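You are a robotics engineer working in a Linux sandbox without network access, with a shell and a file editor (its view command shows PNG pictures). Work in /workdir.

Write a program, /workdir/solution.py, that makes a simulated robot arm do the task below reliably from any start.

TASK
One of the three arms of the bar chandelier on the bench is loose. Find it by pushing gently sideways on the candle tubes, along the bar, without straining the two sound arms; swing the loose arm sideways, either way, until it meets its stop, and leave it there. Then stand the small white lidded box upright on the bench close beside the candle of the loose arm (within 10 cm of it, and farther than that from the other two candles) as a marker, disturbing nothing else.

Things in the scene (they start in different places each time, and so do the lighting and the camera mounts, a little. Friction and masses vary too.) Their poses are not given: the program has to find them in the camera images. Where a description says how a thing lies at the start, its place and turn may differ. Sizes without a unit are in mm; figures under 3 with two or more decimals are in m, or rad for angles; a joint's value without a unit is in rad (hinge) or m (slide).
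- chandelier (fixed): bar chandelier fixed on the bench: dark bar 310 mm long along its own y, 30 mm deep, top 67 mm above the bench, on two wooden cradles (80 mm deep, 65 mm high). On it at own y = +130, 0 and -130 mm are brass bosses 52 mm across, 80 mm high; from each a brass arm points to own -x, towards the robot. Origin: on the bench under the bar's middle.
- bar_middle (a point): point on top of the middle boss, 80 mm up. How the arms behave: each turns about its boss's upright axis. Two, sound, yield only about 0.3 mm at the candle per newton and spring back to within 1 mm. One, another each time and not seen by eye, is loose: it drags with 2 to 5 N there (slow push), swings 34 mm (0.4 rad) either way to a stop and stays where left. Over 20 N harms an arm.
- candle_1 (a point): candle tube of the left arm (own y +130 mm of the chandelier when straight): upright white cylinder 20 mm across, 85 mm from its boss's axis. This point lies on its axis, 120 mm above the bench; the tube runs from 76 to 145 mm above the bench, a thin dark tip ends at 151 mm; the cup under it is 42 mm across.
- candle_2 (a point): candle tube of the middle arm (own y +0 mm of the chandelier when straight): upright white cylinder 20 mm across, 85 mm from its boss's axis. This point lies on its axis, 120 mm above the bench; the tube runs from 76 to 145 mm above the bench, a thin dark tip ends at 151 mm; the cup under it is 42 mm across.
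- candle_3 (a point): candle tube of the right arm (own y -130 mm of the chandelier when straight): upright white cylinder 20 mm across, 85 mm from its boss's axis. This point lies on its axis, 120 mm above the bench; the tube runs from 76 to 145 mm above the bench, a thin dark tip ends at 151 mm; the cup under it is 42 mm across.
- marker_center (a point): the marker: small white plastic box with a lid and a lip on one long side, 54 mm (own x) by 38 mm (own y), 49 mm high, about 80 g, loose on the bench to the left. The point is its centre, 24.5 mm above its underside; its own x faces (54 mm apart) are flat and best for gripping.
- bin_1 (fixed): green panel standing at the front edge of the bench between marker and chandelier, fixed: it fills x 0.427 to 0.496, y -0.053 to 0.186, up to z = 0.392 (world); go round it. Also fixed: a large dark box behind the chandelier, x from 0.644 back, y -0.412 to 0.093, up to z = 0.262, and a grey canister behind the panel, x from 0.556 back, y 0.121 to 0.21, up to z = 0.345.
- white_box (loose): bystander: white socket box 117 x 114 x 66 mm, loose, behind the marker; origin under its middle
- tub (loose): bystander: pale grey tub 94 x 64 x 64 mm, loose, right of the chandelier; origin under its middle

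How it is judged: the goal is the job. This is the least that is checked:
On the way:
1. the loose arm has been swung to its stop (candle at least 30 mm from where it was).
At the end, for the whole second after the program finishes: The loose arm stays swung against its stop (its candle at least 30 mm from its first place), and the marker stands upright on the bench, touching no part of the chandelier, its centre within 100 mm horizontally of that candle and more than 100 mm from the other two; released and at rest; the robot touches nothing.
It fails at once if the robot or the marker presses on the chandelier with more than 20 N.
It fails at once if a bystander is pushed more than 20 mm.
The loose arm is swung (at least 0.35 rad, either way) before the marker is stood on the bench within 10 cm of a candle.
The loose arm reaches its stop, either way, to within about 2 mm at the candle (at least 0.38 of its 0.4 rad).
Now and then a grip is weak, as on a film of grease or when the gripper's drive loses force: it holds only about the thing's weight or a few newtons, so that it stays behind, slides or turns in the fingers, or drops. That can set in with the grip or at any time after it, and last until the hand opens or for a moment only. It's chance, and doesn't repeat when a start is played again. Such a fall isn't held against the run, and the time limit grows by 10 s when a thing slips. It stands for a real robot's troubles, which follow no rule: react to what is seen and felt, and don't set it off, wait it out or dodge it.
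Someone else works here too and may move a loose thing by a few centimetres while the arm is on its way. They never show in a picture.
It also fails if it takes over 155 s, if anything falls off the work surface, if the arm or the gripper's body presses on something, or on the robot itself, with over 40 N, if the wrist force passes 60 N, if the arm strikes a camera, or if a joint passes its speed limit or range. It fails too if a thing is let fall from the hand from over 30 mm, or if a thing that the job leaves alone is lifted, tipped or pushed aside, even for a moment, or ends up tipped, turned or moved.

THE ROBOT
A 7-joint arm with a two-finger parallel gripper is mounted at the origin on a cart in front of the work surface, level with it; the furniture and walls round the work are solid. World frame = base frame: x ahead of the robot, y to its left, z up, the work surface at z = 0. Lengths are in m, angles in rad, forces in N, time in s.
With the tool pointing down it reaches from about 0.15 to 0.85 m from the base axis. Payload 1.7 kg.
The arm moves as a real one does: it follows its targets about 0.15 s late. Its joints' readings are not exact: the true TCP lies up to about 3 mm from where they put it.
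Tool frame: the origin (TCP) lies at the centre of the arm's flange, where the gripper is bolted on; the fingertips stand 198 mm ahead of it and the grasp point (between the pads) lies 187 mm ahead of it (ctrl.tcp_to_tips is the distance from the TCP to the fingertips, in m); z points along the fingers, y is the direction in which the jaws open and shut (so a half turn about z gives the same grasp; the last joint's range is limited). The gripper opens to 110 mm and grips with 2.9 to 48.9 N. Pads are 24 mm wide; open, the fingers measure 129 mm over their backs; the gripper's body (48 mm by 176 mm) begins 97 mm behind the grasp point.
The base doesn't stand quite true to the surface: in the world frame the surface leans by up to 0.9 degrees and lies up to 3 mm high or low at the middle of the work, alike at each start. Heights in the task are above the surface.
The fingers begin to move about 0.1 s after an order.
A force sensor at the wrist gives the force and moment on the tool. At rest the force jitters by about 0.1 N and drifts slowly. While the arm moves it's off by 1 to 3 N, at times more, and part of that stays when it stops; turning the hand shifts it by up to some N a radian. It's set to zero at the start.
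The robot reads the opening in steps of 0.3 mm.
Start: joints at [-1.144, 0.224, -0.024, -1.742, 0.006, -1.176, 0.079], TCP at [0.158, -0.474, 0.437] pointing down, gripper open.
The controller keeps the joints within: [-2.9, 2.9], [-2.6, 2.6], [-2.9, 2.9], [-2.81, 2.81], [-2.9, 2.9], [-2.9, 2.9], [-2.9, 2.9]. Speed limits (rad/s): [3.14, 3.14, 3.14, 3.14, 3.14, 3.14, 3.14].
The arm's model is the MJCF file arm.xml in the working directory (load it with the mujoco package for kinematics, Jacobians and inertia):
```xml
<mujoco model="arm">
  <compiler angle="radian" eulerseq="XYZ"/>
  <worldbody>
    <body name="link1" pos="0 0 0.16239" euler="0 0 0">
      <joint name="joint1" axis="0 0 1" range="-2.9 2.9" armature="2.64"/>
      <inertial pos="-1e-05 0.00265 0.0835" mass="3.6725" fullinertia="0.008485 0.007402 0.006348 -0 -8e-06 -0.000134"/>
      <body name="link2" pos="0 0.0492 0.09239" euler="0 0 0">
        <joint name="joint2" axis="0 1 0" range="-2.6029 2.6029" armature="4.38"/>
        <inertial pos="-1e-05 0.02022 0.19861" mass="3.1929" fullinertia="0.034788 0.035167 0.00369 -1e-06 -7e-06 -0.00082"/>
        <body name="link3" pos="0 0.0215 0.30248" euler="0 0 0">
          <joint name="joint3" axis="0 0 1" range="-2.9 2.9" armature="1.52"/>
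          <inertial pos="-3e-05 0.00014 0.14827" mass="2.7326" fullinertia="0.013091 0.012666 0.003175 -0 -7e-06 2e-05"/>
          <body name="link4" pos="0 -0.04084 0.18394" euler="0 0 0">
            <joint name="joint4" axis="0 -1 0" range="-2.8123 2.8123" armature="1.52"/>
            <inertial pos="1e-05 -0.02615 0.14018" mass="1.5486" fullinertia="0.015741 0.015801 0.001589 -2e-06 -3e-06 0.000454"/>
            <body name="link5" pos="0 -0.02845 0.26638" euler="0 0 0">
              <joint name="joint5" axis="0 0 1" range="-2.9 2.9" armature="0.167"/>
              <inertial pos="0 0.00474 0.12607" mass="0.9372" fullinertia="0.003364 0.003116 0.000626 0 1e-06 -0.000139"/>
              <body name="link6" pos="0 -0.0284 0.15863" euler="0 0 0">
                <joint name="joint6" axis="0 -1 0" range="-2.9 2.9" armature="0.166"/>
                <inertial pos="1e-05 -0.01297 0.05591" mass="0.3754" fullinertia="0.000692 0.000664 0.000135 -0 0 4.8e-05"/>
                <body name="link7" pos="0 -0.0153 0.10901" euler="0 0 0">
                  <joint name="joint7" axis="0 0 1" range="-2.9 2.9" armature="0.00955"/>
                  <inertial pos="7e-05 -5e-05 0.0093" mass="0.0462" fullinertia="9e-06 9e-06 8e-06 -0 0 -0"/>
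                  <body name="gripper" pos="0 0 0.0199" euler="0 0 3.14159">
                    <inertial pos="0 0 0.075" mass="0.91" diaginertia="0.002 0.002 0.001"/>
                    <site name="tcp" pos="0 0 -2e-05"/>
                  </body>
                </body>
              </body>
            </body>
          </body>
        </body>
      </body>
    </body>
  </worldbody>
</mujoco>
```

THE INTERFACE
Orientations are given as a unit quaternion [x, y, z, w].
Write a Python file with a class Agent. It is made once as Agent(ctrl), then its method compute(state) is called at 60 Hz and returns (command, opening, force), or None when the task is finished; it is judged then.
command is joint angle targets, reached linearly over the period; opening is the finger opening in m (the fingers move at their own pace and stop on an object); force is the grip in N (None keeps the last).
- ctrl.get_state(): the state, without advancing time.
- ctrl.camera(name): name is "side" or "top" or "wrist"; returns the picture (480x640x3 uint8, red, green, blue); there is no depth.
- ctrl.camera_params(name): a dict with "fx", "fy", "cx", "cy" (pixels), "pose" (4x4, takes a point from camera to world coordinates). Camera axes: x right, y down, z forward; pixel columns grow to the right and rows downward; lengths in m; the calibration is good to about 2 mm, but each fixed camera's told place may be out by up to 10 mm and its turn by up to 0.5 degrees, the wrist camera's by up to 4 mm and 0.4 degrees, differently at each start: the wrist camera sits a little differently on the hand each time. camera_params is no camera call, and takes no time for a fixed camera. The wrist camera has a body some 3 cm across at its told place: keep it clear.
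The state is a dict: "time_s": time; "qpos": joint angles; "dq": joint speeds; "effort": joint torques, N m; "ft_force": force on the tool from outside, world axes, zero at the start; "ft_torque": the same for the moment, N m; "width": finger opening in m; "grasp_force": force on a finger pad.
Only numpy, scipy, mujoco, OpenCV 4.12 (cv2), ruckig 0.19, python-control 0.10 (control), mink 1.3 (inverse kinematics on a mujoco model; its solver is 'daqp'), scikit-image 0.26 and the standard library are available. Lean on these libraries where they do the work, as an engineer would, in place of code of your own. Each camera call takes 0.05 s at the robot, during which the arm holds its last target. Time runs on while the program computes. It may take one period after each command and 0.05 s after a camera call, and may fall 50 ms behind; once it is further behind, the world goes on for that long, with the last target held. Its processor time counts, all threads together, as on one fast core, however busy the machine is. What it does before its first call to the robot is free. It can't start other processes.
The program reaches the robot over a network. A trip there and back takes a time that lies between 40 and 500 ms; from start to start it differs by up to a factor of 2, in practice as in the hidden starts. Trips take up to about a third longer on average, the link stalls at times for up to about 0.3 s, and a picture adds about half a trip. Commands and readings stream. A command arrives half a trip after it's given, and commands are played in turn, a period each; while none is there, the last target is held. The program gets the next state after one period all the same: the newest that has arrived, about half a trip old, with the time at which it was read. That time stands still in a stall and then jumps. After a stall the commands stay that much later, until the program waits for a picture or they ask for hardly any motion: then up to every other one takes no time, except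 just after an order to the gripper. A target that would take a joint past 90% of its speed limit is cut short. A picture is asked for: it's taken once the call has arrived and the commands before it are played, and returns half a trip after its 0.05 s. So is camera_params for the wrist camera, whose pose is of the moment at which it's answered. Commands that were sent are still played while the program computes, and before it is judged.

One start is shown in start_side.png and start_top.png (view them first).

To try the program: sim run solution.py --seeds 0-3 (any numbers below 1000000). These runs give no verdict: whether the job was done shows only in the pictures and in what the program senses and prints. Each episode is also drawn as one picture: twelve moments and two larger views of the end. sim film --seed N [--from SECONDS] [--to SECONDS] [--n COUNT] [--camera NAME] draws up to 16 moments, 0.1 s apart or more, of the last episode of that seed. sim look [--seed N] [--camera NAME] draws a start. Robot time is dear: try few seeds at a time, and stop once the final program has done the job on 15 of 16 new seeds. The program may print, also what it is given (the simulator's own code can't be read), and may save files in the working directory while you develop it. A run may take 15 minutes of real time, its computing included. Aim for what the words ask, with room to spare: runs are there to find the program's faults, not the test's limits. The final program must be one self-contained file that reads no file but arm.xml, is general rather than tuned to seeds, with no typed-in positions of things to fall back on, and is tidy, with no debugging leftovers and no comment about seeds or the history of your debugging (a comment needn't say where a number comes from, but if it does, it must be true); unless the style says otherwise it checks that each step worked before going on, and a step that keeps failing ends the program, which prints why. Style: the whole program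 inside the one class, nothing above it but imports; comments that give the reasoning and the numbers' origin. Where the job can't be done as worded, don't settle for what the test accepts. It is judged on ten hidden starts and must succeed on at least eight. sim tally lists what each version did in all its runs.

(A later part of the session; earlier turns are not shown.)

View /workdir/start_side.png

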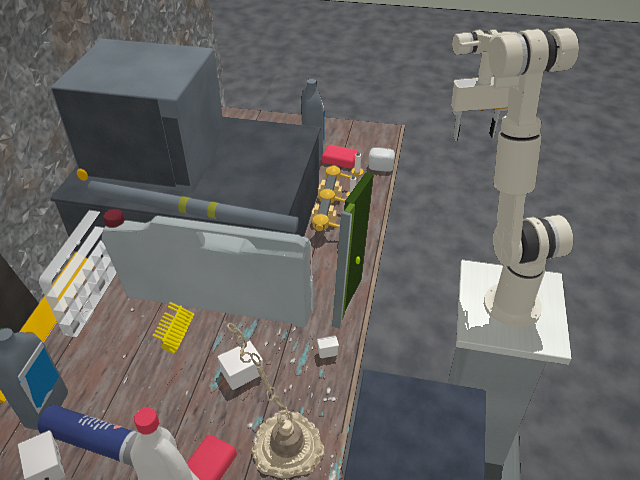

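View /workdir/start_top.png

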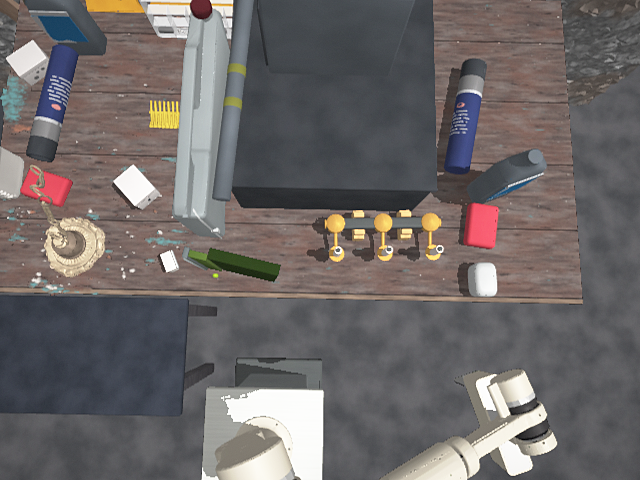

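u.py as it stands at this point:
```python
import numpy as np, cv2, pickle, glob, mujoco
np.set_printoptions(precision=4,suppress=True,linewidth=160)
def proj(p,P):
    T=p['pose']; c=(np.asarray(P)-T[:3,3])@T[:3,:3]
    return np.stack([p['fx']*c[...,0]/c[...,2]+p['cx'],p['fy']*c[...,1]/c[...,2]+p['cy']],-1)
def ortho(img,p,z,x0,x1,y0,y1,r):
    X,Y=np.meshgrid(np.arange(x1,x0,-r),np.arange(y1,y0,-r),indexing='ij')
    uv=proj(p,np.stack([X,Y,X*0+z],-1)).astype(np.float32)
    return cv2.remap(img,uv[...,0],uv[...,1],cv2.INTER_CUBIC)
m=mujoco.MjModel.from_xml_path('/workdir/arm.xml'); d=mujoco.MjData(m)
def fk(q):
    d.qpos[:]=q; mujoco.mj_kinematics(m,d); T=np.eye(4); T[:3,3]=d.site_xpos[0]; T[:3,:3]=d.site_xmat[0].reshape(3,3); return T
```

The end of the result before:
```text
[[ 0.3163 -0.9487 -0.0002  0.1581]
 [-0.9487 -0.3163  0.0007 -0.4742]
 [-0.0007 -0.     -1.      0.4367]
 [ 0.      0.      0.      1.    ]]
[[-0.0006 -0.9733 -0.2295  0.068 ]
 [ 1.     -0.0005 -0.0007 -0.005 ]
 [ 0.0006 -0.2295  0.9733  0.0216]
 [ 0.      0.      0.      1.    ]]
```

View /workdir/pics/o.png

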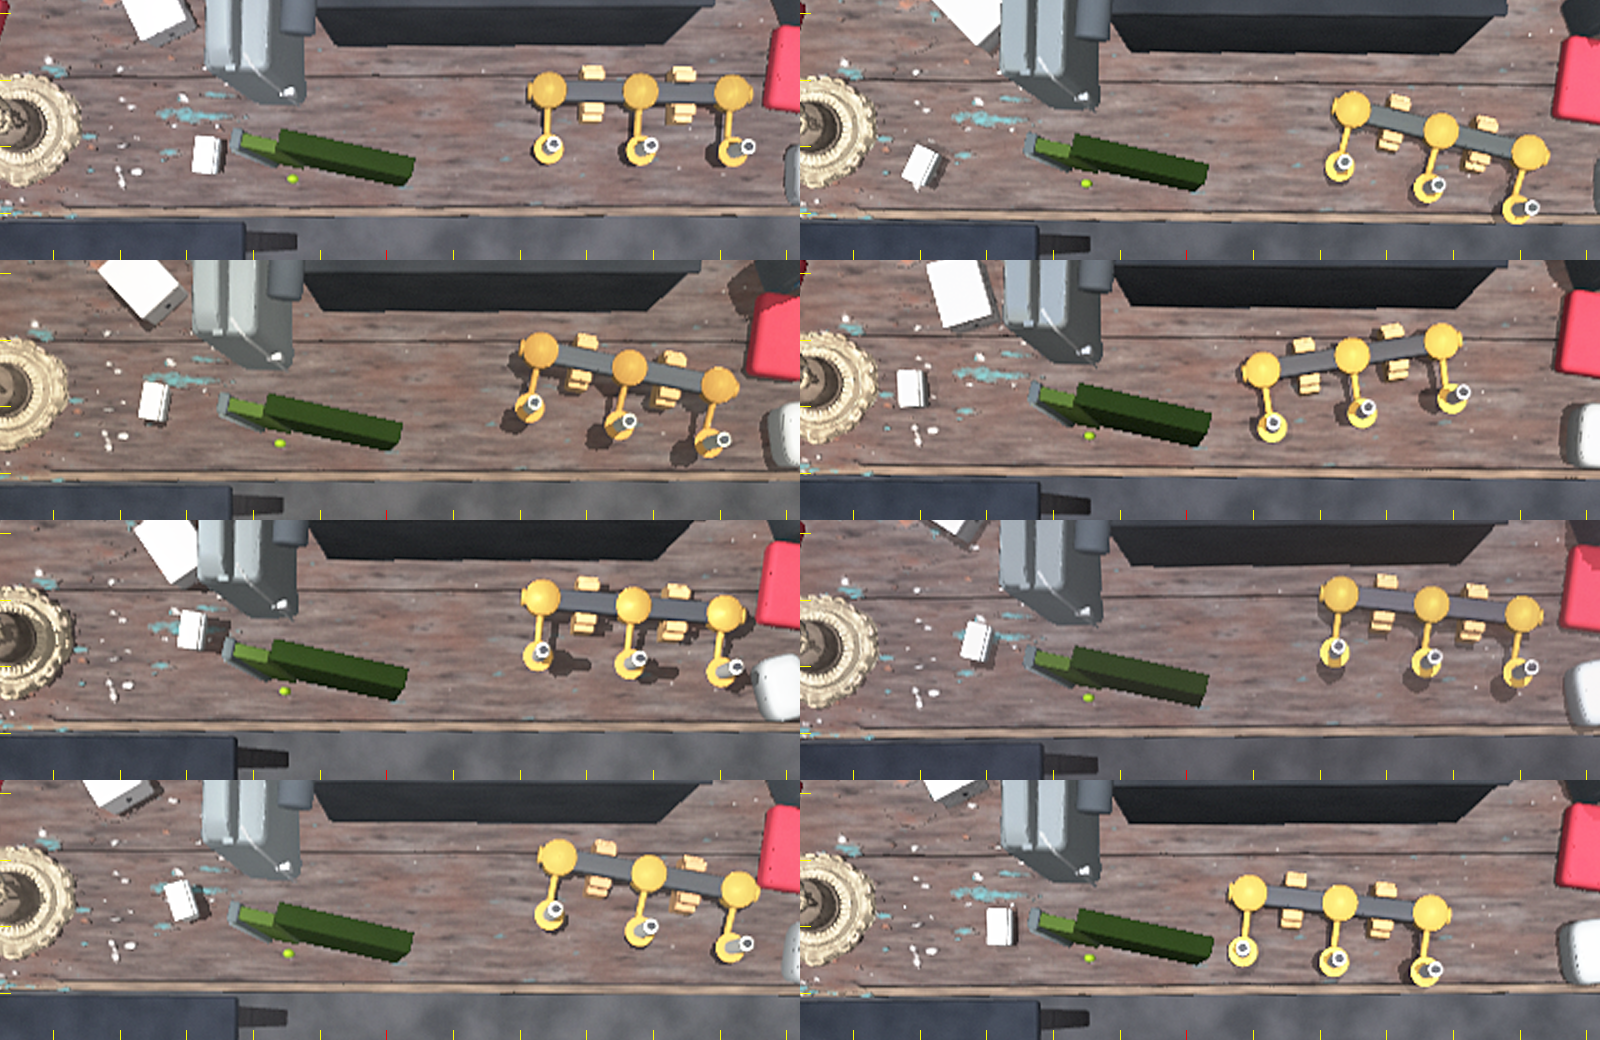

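```bash
cd /workdir; mkdir -p looks; for s in $(seq 8 47); do f=$(sim look --seed $s --camera top | awk '{print $2}'); mv $f looks/t$s.png; done
python -c "
import cv2,numpy as np
o=[]
for s in range(8,48):
    im=cv2.imread(f'looks/t{s}.png')[180:320,110:530].copy(); cv2.putText(im,str(s),(2,135),0,.5,(0,255,255)); o.append(im)
cv2.imwrite('pics/o.png',np.hstack([np.vstack(o[i*10:i*10+10]) for i in range(4)]))
"
```

View /workdir/pics/o.png

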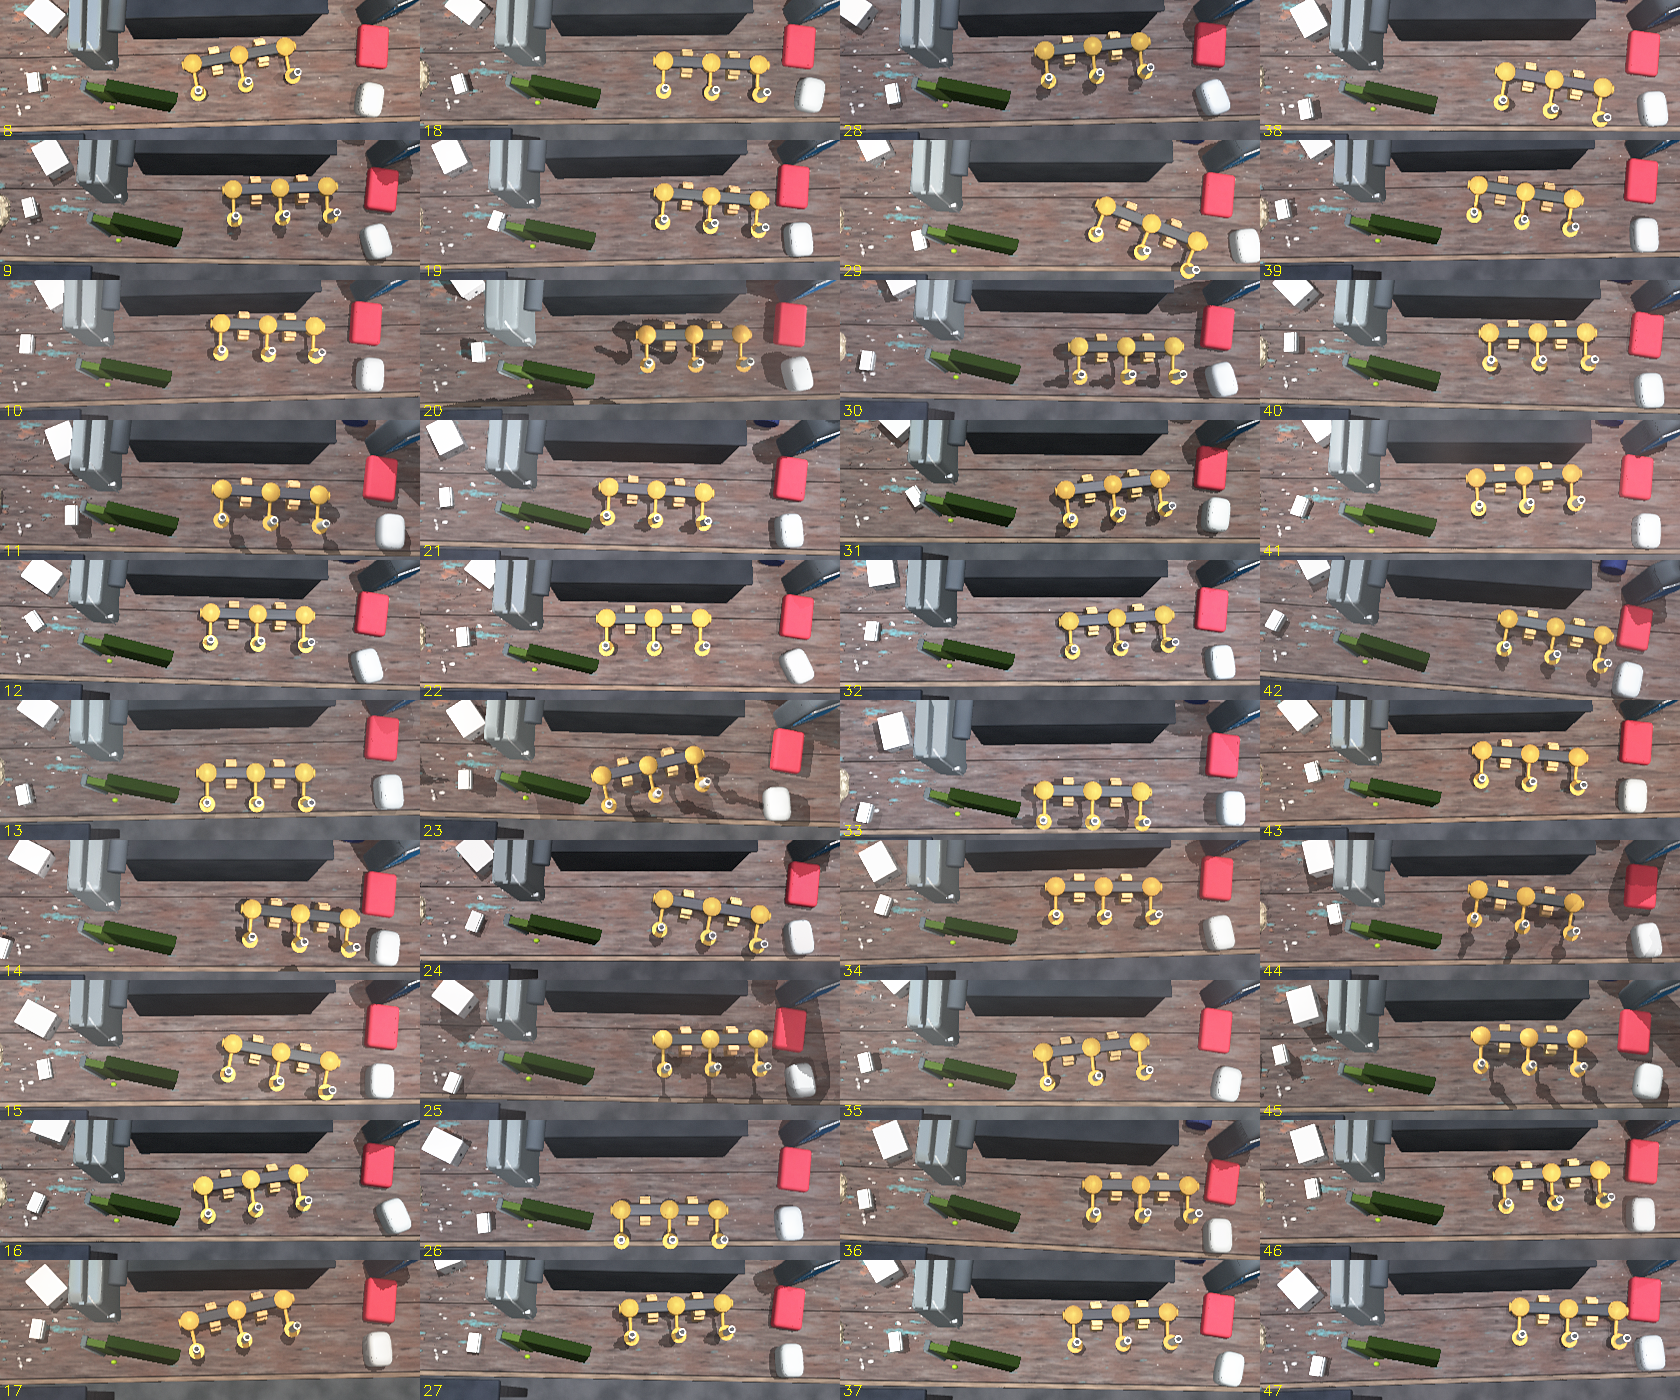

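```bash
cd /workdir; cat > ex.py <<'E'
import numpy as np, cv2, pickle, time, mujoco, mink
from scipy.spatial.transform import Rotation as Rot, Slerp
class Agent:
    def __init__(s,c):
        s.c=c; s.m=mujoco.MjModel.from_xml_path('arm.xml'); s.cfg=mink.Configuration(s.m)
        s.t=mink.FrameTask('tcp','site',1,1); s.p=mink.PostureTask(s.m,1e-2); s.g=None; s.w=.11; s.log=[]; s.shots=[]
    def ik(s,p,R,q):
        s.cfg.update(q); s.t.set_target(mink.SE3.from_rotation_and_translation(mink.SO3.from_matrix(R),p-R[:,2]*.187))
        for i in range(3):
            r=s.cfg.q.copy(); r[2]=0; s.p.set_target(r)
            s.cfg.integrate_inplace(mink.solve_ik(s.cfg,[s.t,s.p],1,'daqp',1e-6),1)
        return s.cfg.q.copy()
    def go(s,p,yaw,T):
        s.cfg.update(s.q); X=s.cfg.get_transform_frame_to_world('tcp','site').as_matrix(); R0=X[:3,:3]; p0=X[:3,3]+.187*R0[:,2]
        y0=s.yaw; n=int(T*60)
        for i in range(1,n+1):
            u=i/n; u=u**3*(10-15*u+6*u*u); y=y0+(yaw-y0)*u
            s.q=s.ik(p0+(np.array(p)-p0)*u,Rot.from_euler('z',y).as_matrix()@np.diag([1,-1,-1]),s.q); yield
        s.yaw=yaw
        for i in range(40): yield
    def shot(s,*names):
        o={n:(s.c.camera(n),s.c.camera_params(n)) for n in names}; yield
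        o['st']=s.st; s.shots.append(o); print(np.round(s.q,2),np.round(s.st['qpos']-s.q,4),s.st['ft_force'])
    def run(s):
        s.q=s.st['qpos'].copy(); s.yaw=-1.249
        yield from s.shot('top','wrist')
        yield from s.go([.42,-.3,.26],0,2.5); yield from s.shot('wrist','side','top')
        yield from s.go([.5,-.3,.26],-1.57,2); yield from s.shot('wrist','side','top')
        yield from s.go([.5,-.3,.26],-3.0,2); s.w=.04; yield from s.shot('wrist','side','top')
        yield from s.go([.29,-.2,.26],0,3); s.w=0
        yield from s.go([.26,.05,.2],0,1.5); yield from s.shot('wrist','side','top'); s.w=.11
        yield from s.go([.27,.36,.2],0,1.5); yield from s.shot('wrist','side','top')
        yield from s.go([.36,.36,.2],1.57,2);yield from s.shot('wrist','side','top')
        yield from s.go([.48,.33,.16],1.57,2);yield from s.shot('wrist','side','top')
        pickle.dump((s.shots,s.log),open('/workdir/d/e_%d.pkl'%(time.time()*1000),'wb'))
    def compute(s,st):
        s.st=st
        if s.g is None: s.g=s.run()
        try: next(s.g)
        except StopIteration: return None
        s.log.append((st,s.q.copy()))
        return s.q,s.w,20
E
time sim run ex.py --seeds 21 | cut -c1-250; ls d pics
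```

```text
seed 21: ran (40.3 s)
  peaks (forces smoothed over 0.04 s; joint_speed as a share of its limit): {'wrist_N': 0.78, 'joint_speed': 0.6}
  printed:
    [-1.14  0.22 -0.02 -1.74  0.01 -1.18  0.08] [-0. -0. -0.  0. -0.  0.  0.] [ 0.02148787 -0.14306568 -0.03723748]
    [-0.54  0.24  0.   -1.69 -0.   -1.21 -0.54] [ 0.     -0.      0.     -0.     -0.0001  0.     -0.    ] [-1.04850483  0.42359668  0.09870087]
    [-0.47  0.37 -0.   -1.51  0.   -1.26  1.1 ] [-0.      0.0002 -0.     -0.      0.0001 -0.      0.    ] [ 0.19297276 -0.11219386  0.11899752]
    [-0.47  0.37 -0.   -1.51  0.   -1.26  2.53] [-0.      0.0002 -0.      0.      0.0001 -0.      0.    ] [-0.18058857 -1.33373042  0.11085246]
    [ 0.35 -0.22  0.   -2.32  0.   -1.04  0.35] [ 0.      0.     -0.0001 -0.0002  0.     -0.      0.    ] [-1.12576508  0.28624138 -0.04753742]
    [ 1.02  0.17  0.   -1.94 -0.   -1.03  1.02] [ 0.     -0.     -0.0001 -0.      0.      0.      0.    ] [-0.94200454  0.26432896 -0.08274268]
    [ 0.87  0.28  0.   -1.79 -0.   -1.06 -0.7 ] [-0.      0.0002 -0.0001 -0.     -0.0002 -0.     -0.    ] [-1.9044027  -0.45974744 -0.00386343]
    [ 0.67  0.46  0.   -1.65 -0.   -1.04 -0.9 ] [-0.      0.     -0.0001  0.      0.0001 -0.     -0.    ] [-1.60735475 -0.81152989  0.22806857]
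seed 21 drawn, picture: /workdir/pics/film_9_21.png
1 run
d:
e_1799214353372.pkl
g_1799214054323.pkl
g_1799214054551.pkl
g_1799214054890.pkl
g_1799214056099.pkl
g_1799214060897.pkl
g_1799214061466.pkl
g_1799214062167.pkl
g_1799214062593.pkl

pics:
film_9_21.png
look_1.png
look_2.png
look_3.png
look_4.png
o.png

real	0m30.973s
user	0m0.033s
sys	0m0.000s
```

```bash
cd /workdir; python -c "
from u import *
S,L=pickle.load(open(sorted(glob.glob('d/e_*'))[-1],'rb'))
for n in ('wrist','side','top'):
    im=[s[n][0] for s in S[1:]]; im+= [im[0]*0]*(9-len(im))
    if n=='wrist': im[7]=S[0][n][0]
    cv2.imwrite(f'pics/{n}.png',np.vstack([np.hstack(im[i*3:i*3+3]) for i in range(3)])[...,::-1])
"
```

View /workdir/pics/wrist.png

View /workdir/pics/side.png

View /workdir/pics/film_9_21.png

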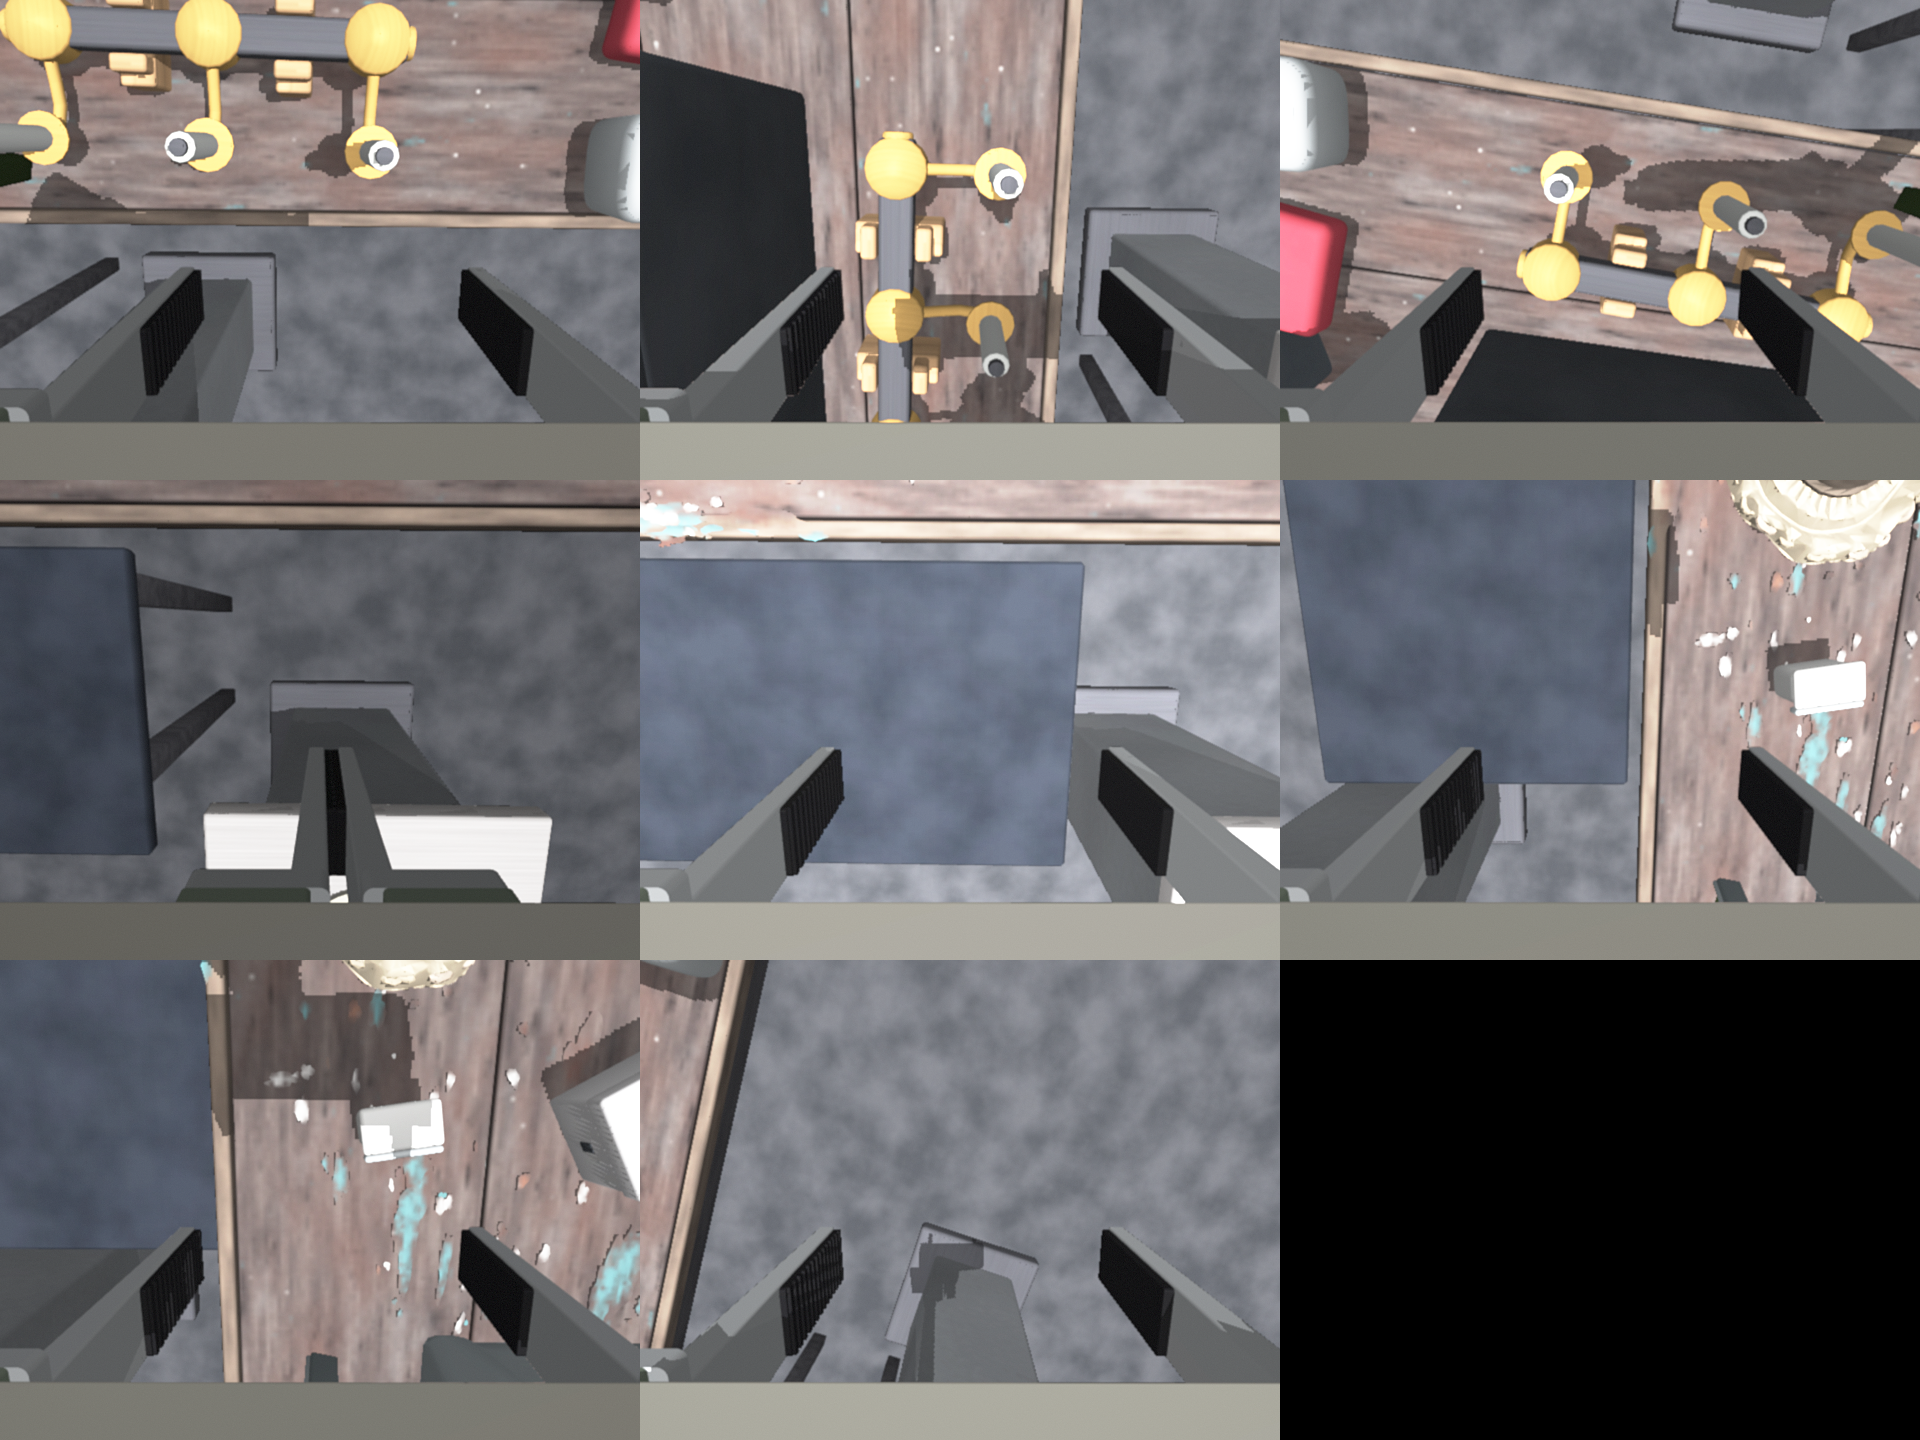

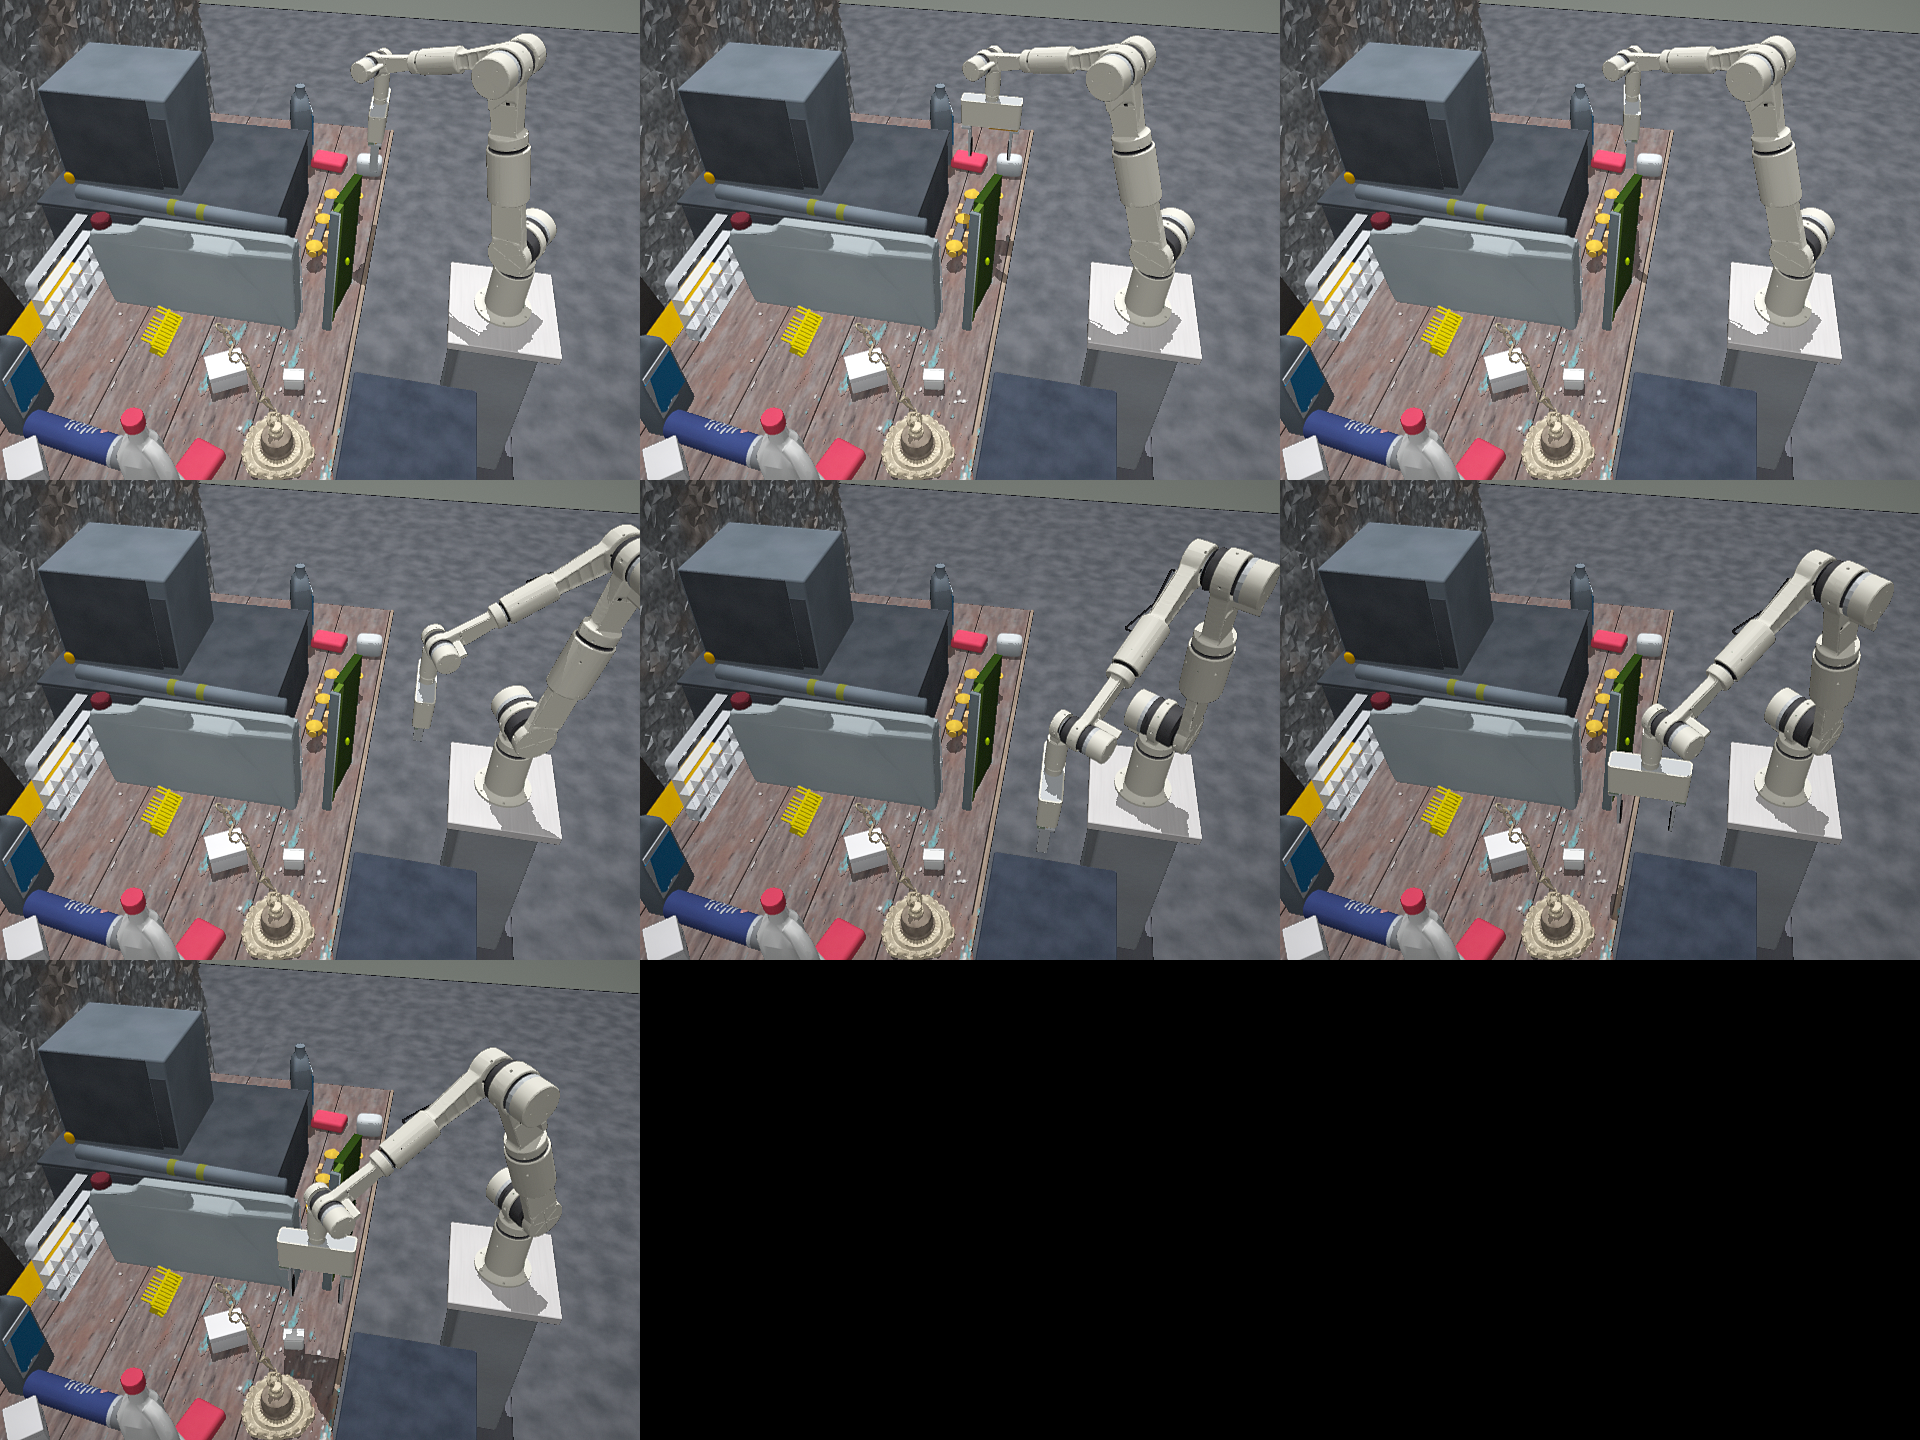

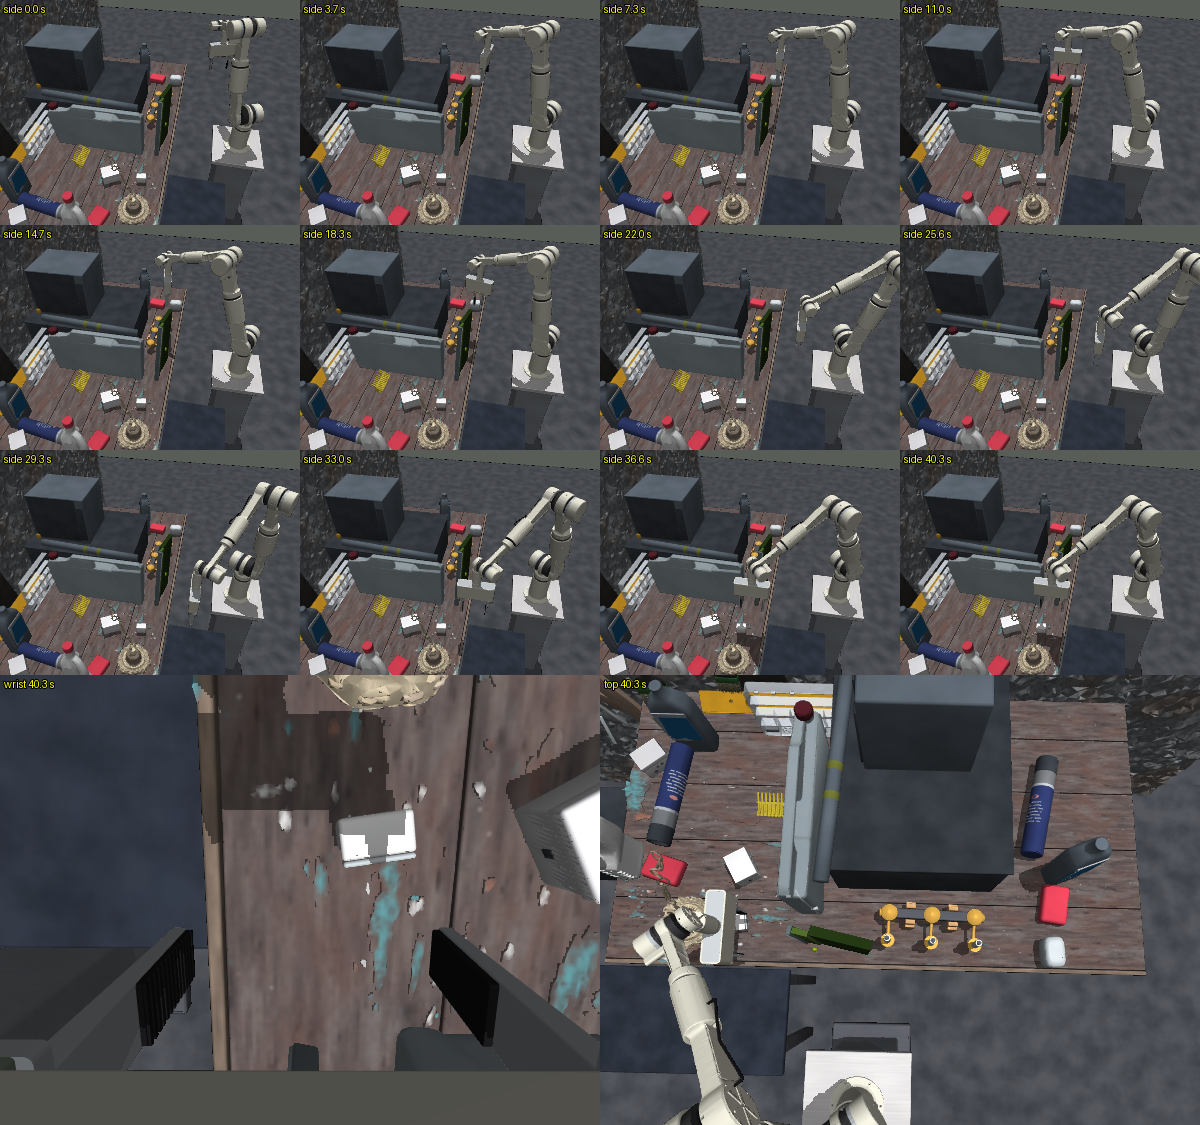

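```bash
cd /workdir; cat > m1.py <<'E'
from u import *
S,L=pickle.load(open(sorted(glob.glob('d/e_*'))[-1],'rb'))
def cyl(b,a,c,r):
    R=d.xmat[m.body(b).id].reshape(3,3); p=d.xpos[m.body(b).id]; a=np.array(a,float);c=np.array(c,float)
    ax=(c-a)/np.linalg.norm(c-a); u=np.cross(ax,[1,0,0]); v=np.cross(ax,u); t=np.linspace(0,6.283,30)[:,None]
    return [ (e+r*(np.cos(t)*u+np.sin(t)*v))@R.T+p for e in (a,c)]
o=[]
for k,n in ((7,'top'),(6,'side'),(4,'side'),(4,'top'),(2,'side'),(2,'top')):
    T=fk(S[k]['st']['qpos']); im,p=S[k][n]
    c=proj(p,T[:3,3]-T[:3,2]*.05); x0,y0=(c-80).astype(int).clip(0,[480,320])
    z=cv2.resize(im[y0:y0+160,x0:x0+160],None,fx=4,fy=4,interpolation=cv2.INTER_CUBIC)
    rings=cyl('link6',[0,-.03,0],[0,.095,0],.035)+cyl('link7',[0,0,-.075],[0,0,.04],.027)+cyl('link5',[0,0,-.11],[0,0,0.02],.035)
    for zz in (.03,.09):rings.append(np.array([[.024,.088,zz],[.024,-.088,zz],[-.024,-.088,zz],[-.024,.088,zz]])@T[:3,:3].T+T[:3,3])
    for r in rings: cv2.polylines(z,[((proj(p,r)-[x0,y0]+.5)*4).astype(np.int32)],True,(255,0,0))
    o.append(z)
cv2.imwrite('pics/o.png',np.vstack([np.hstack(o[:3]),np.hstack(o[3:])])[...,::-1])
def ray(p,u,v): return p['pose'][:3,3],p['pose'][:3,:3]@[(u-p['cx'])/p['fx'],(v-p['cy'])/p['fy'],1]
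def onz(p,u,v,z): a,b=ray(p,u,v); return a+b*(z-a[2])/b[2]
def tri(*r):
    A=0;B=0
    for a,b in r: b=b/np.linalg.norm(b); M=np.eye(3)-np.outer(b,b); A=A+M;B=B+M@a
    return np.linalg.solve(A,B)
W=lambda k:S[k]['wrist'][1]
print('edge',onz(W(1),50,225,0),onz(W(1),600,228,0),onz(W(1),600,213,0),onz(W(4),50,47,0),onz(W(4),600,50,0),onz(W(7),207,10,0),onz(W(7),224,400,0))
print('tips',tri(ray(W(1),384,155),ray(W(2),369,185),ray(W(3),279,188)),tri(ray(W(1),178,147),ray(W(2),356,367),ray(W(3),472,224)))
print('boss',tri(ray(W(1),377,38),ray(W(2),256,167),ray(W(3),271,271)))
print('cup',tri(ray(W(1),372,151),ray(W(2),360,174),ray(W(3),286,177)), onz(W(1),42,137,.075))
print('panel',onz(W(1),31,165,0),onz(W(1),25,153,0),onz(W(1),31,178,0))
T=fk(S[4]['st']['qpos']); p=dict(W(4)); p['pose']=np.linalg.inv(T)@p['pose']
def onx(u,v,x): a,b=ray(p,u,v); return a+b*(x-a[0])/b[0]
for uv in ((309,268),(354,268),(332,268),(293,389),(378,389),(192,391),(498,391),(176,420),(335,394)): print(uv,onx(*uv,.012))
print(onx(330,423,.024))
cv2.imwrite('pics/o2.png',np.hstack([cv2.resize(S[0]['top'][0][130:330,0:200],None,fx=4,fy=4,interpolation=2),cv2.resize(S[1]['side'][0][280:480,170:370],None,fx=4,fy=4,interpolation=2)])[...,::-1])
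E
python m1.py
```

View /workdir/pics/o.png

View /workdir/pics/o2.png

```text
edge [ 0.3998 -0.0289  0.    ] [ 0.3966 -0.5762  0.    ] [ 0.4117 -0.574   0.    ] [0.3939 0.2635 0.    ] [ 0.3914 -0.1655  0.    ] [0.3998 0.4803 0.    ] [0.3962 0.1806 0.    ]
tips [ 0.4724 -0.336   0.1407] [ 0.478  -0.2046  0.1397]
boss [ 0.5588 -0.3406  0.0523]
cup [ 0.472  -0.3367  0.0708] [ 0.4857 -0.0794  0.075 ]
panel [ 0.4589 -0.0189  0.    ] [ 0.4703 -0.0148  0.    ] [ 0.4464 -0.017   0.    ]
(309, 268) [ 0.012  -0.0087  0.2008]
(354, 268) [0.012  0.0106 0.2008]
(332, 268) [0.012  0.0012 0.2008]
(293, 389) [ 0.012  -0.0106  0.1096]
(378, 389) [0.012  0.0086 0.1096]
(192, 391) [ 0.012  -0.0331  0.1088]
(498, 391) [0.012  0.0353 0.1088]
(176, 420) [ 0.012  -0.0335  0.0986]
(335, 394) [ 0.012  -0.0012  0.1077]
[ 0.024  -0.0031  0.0814]
```

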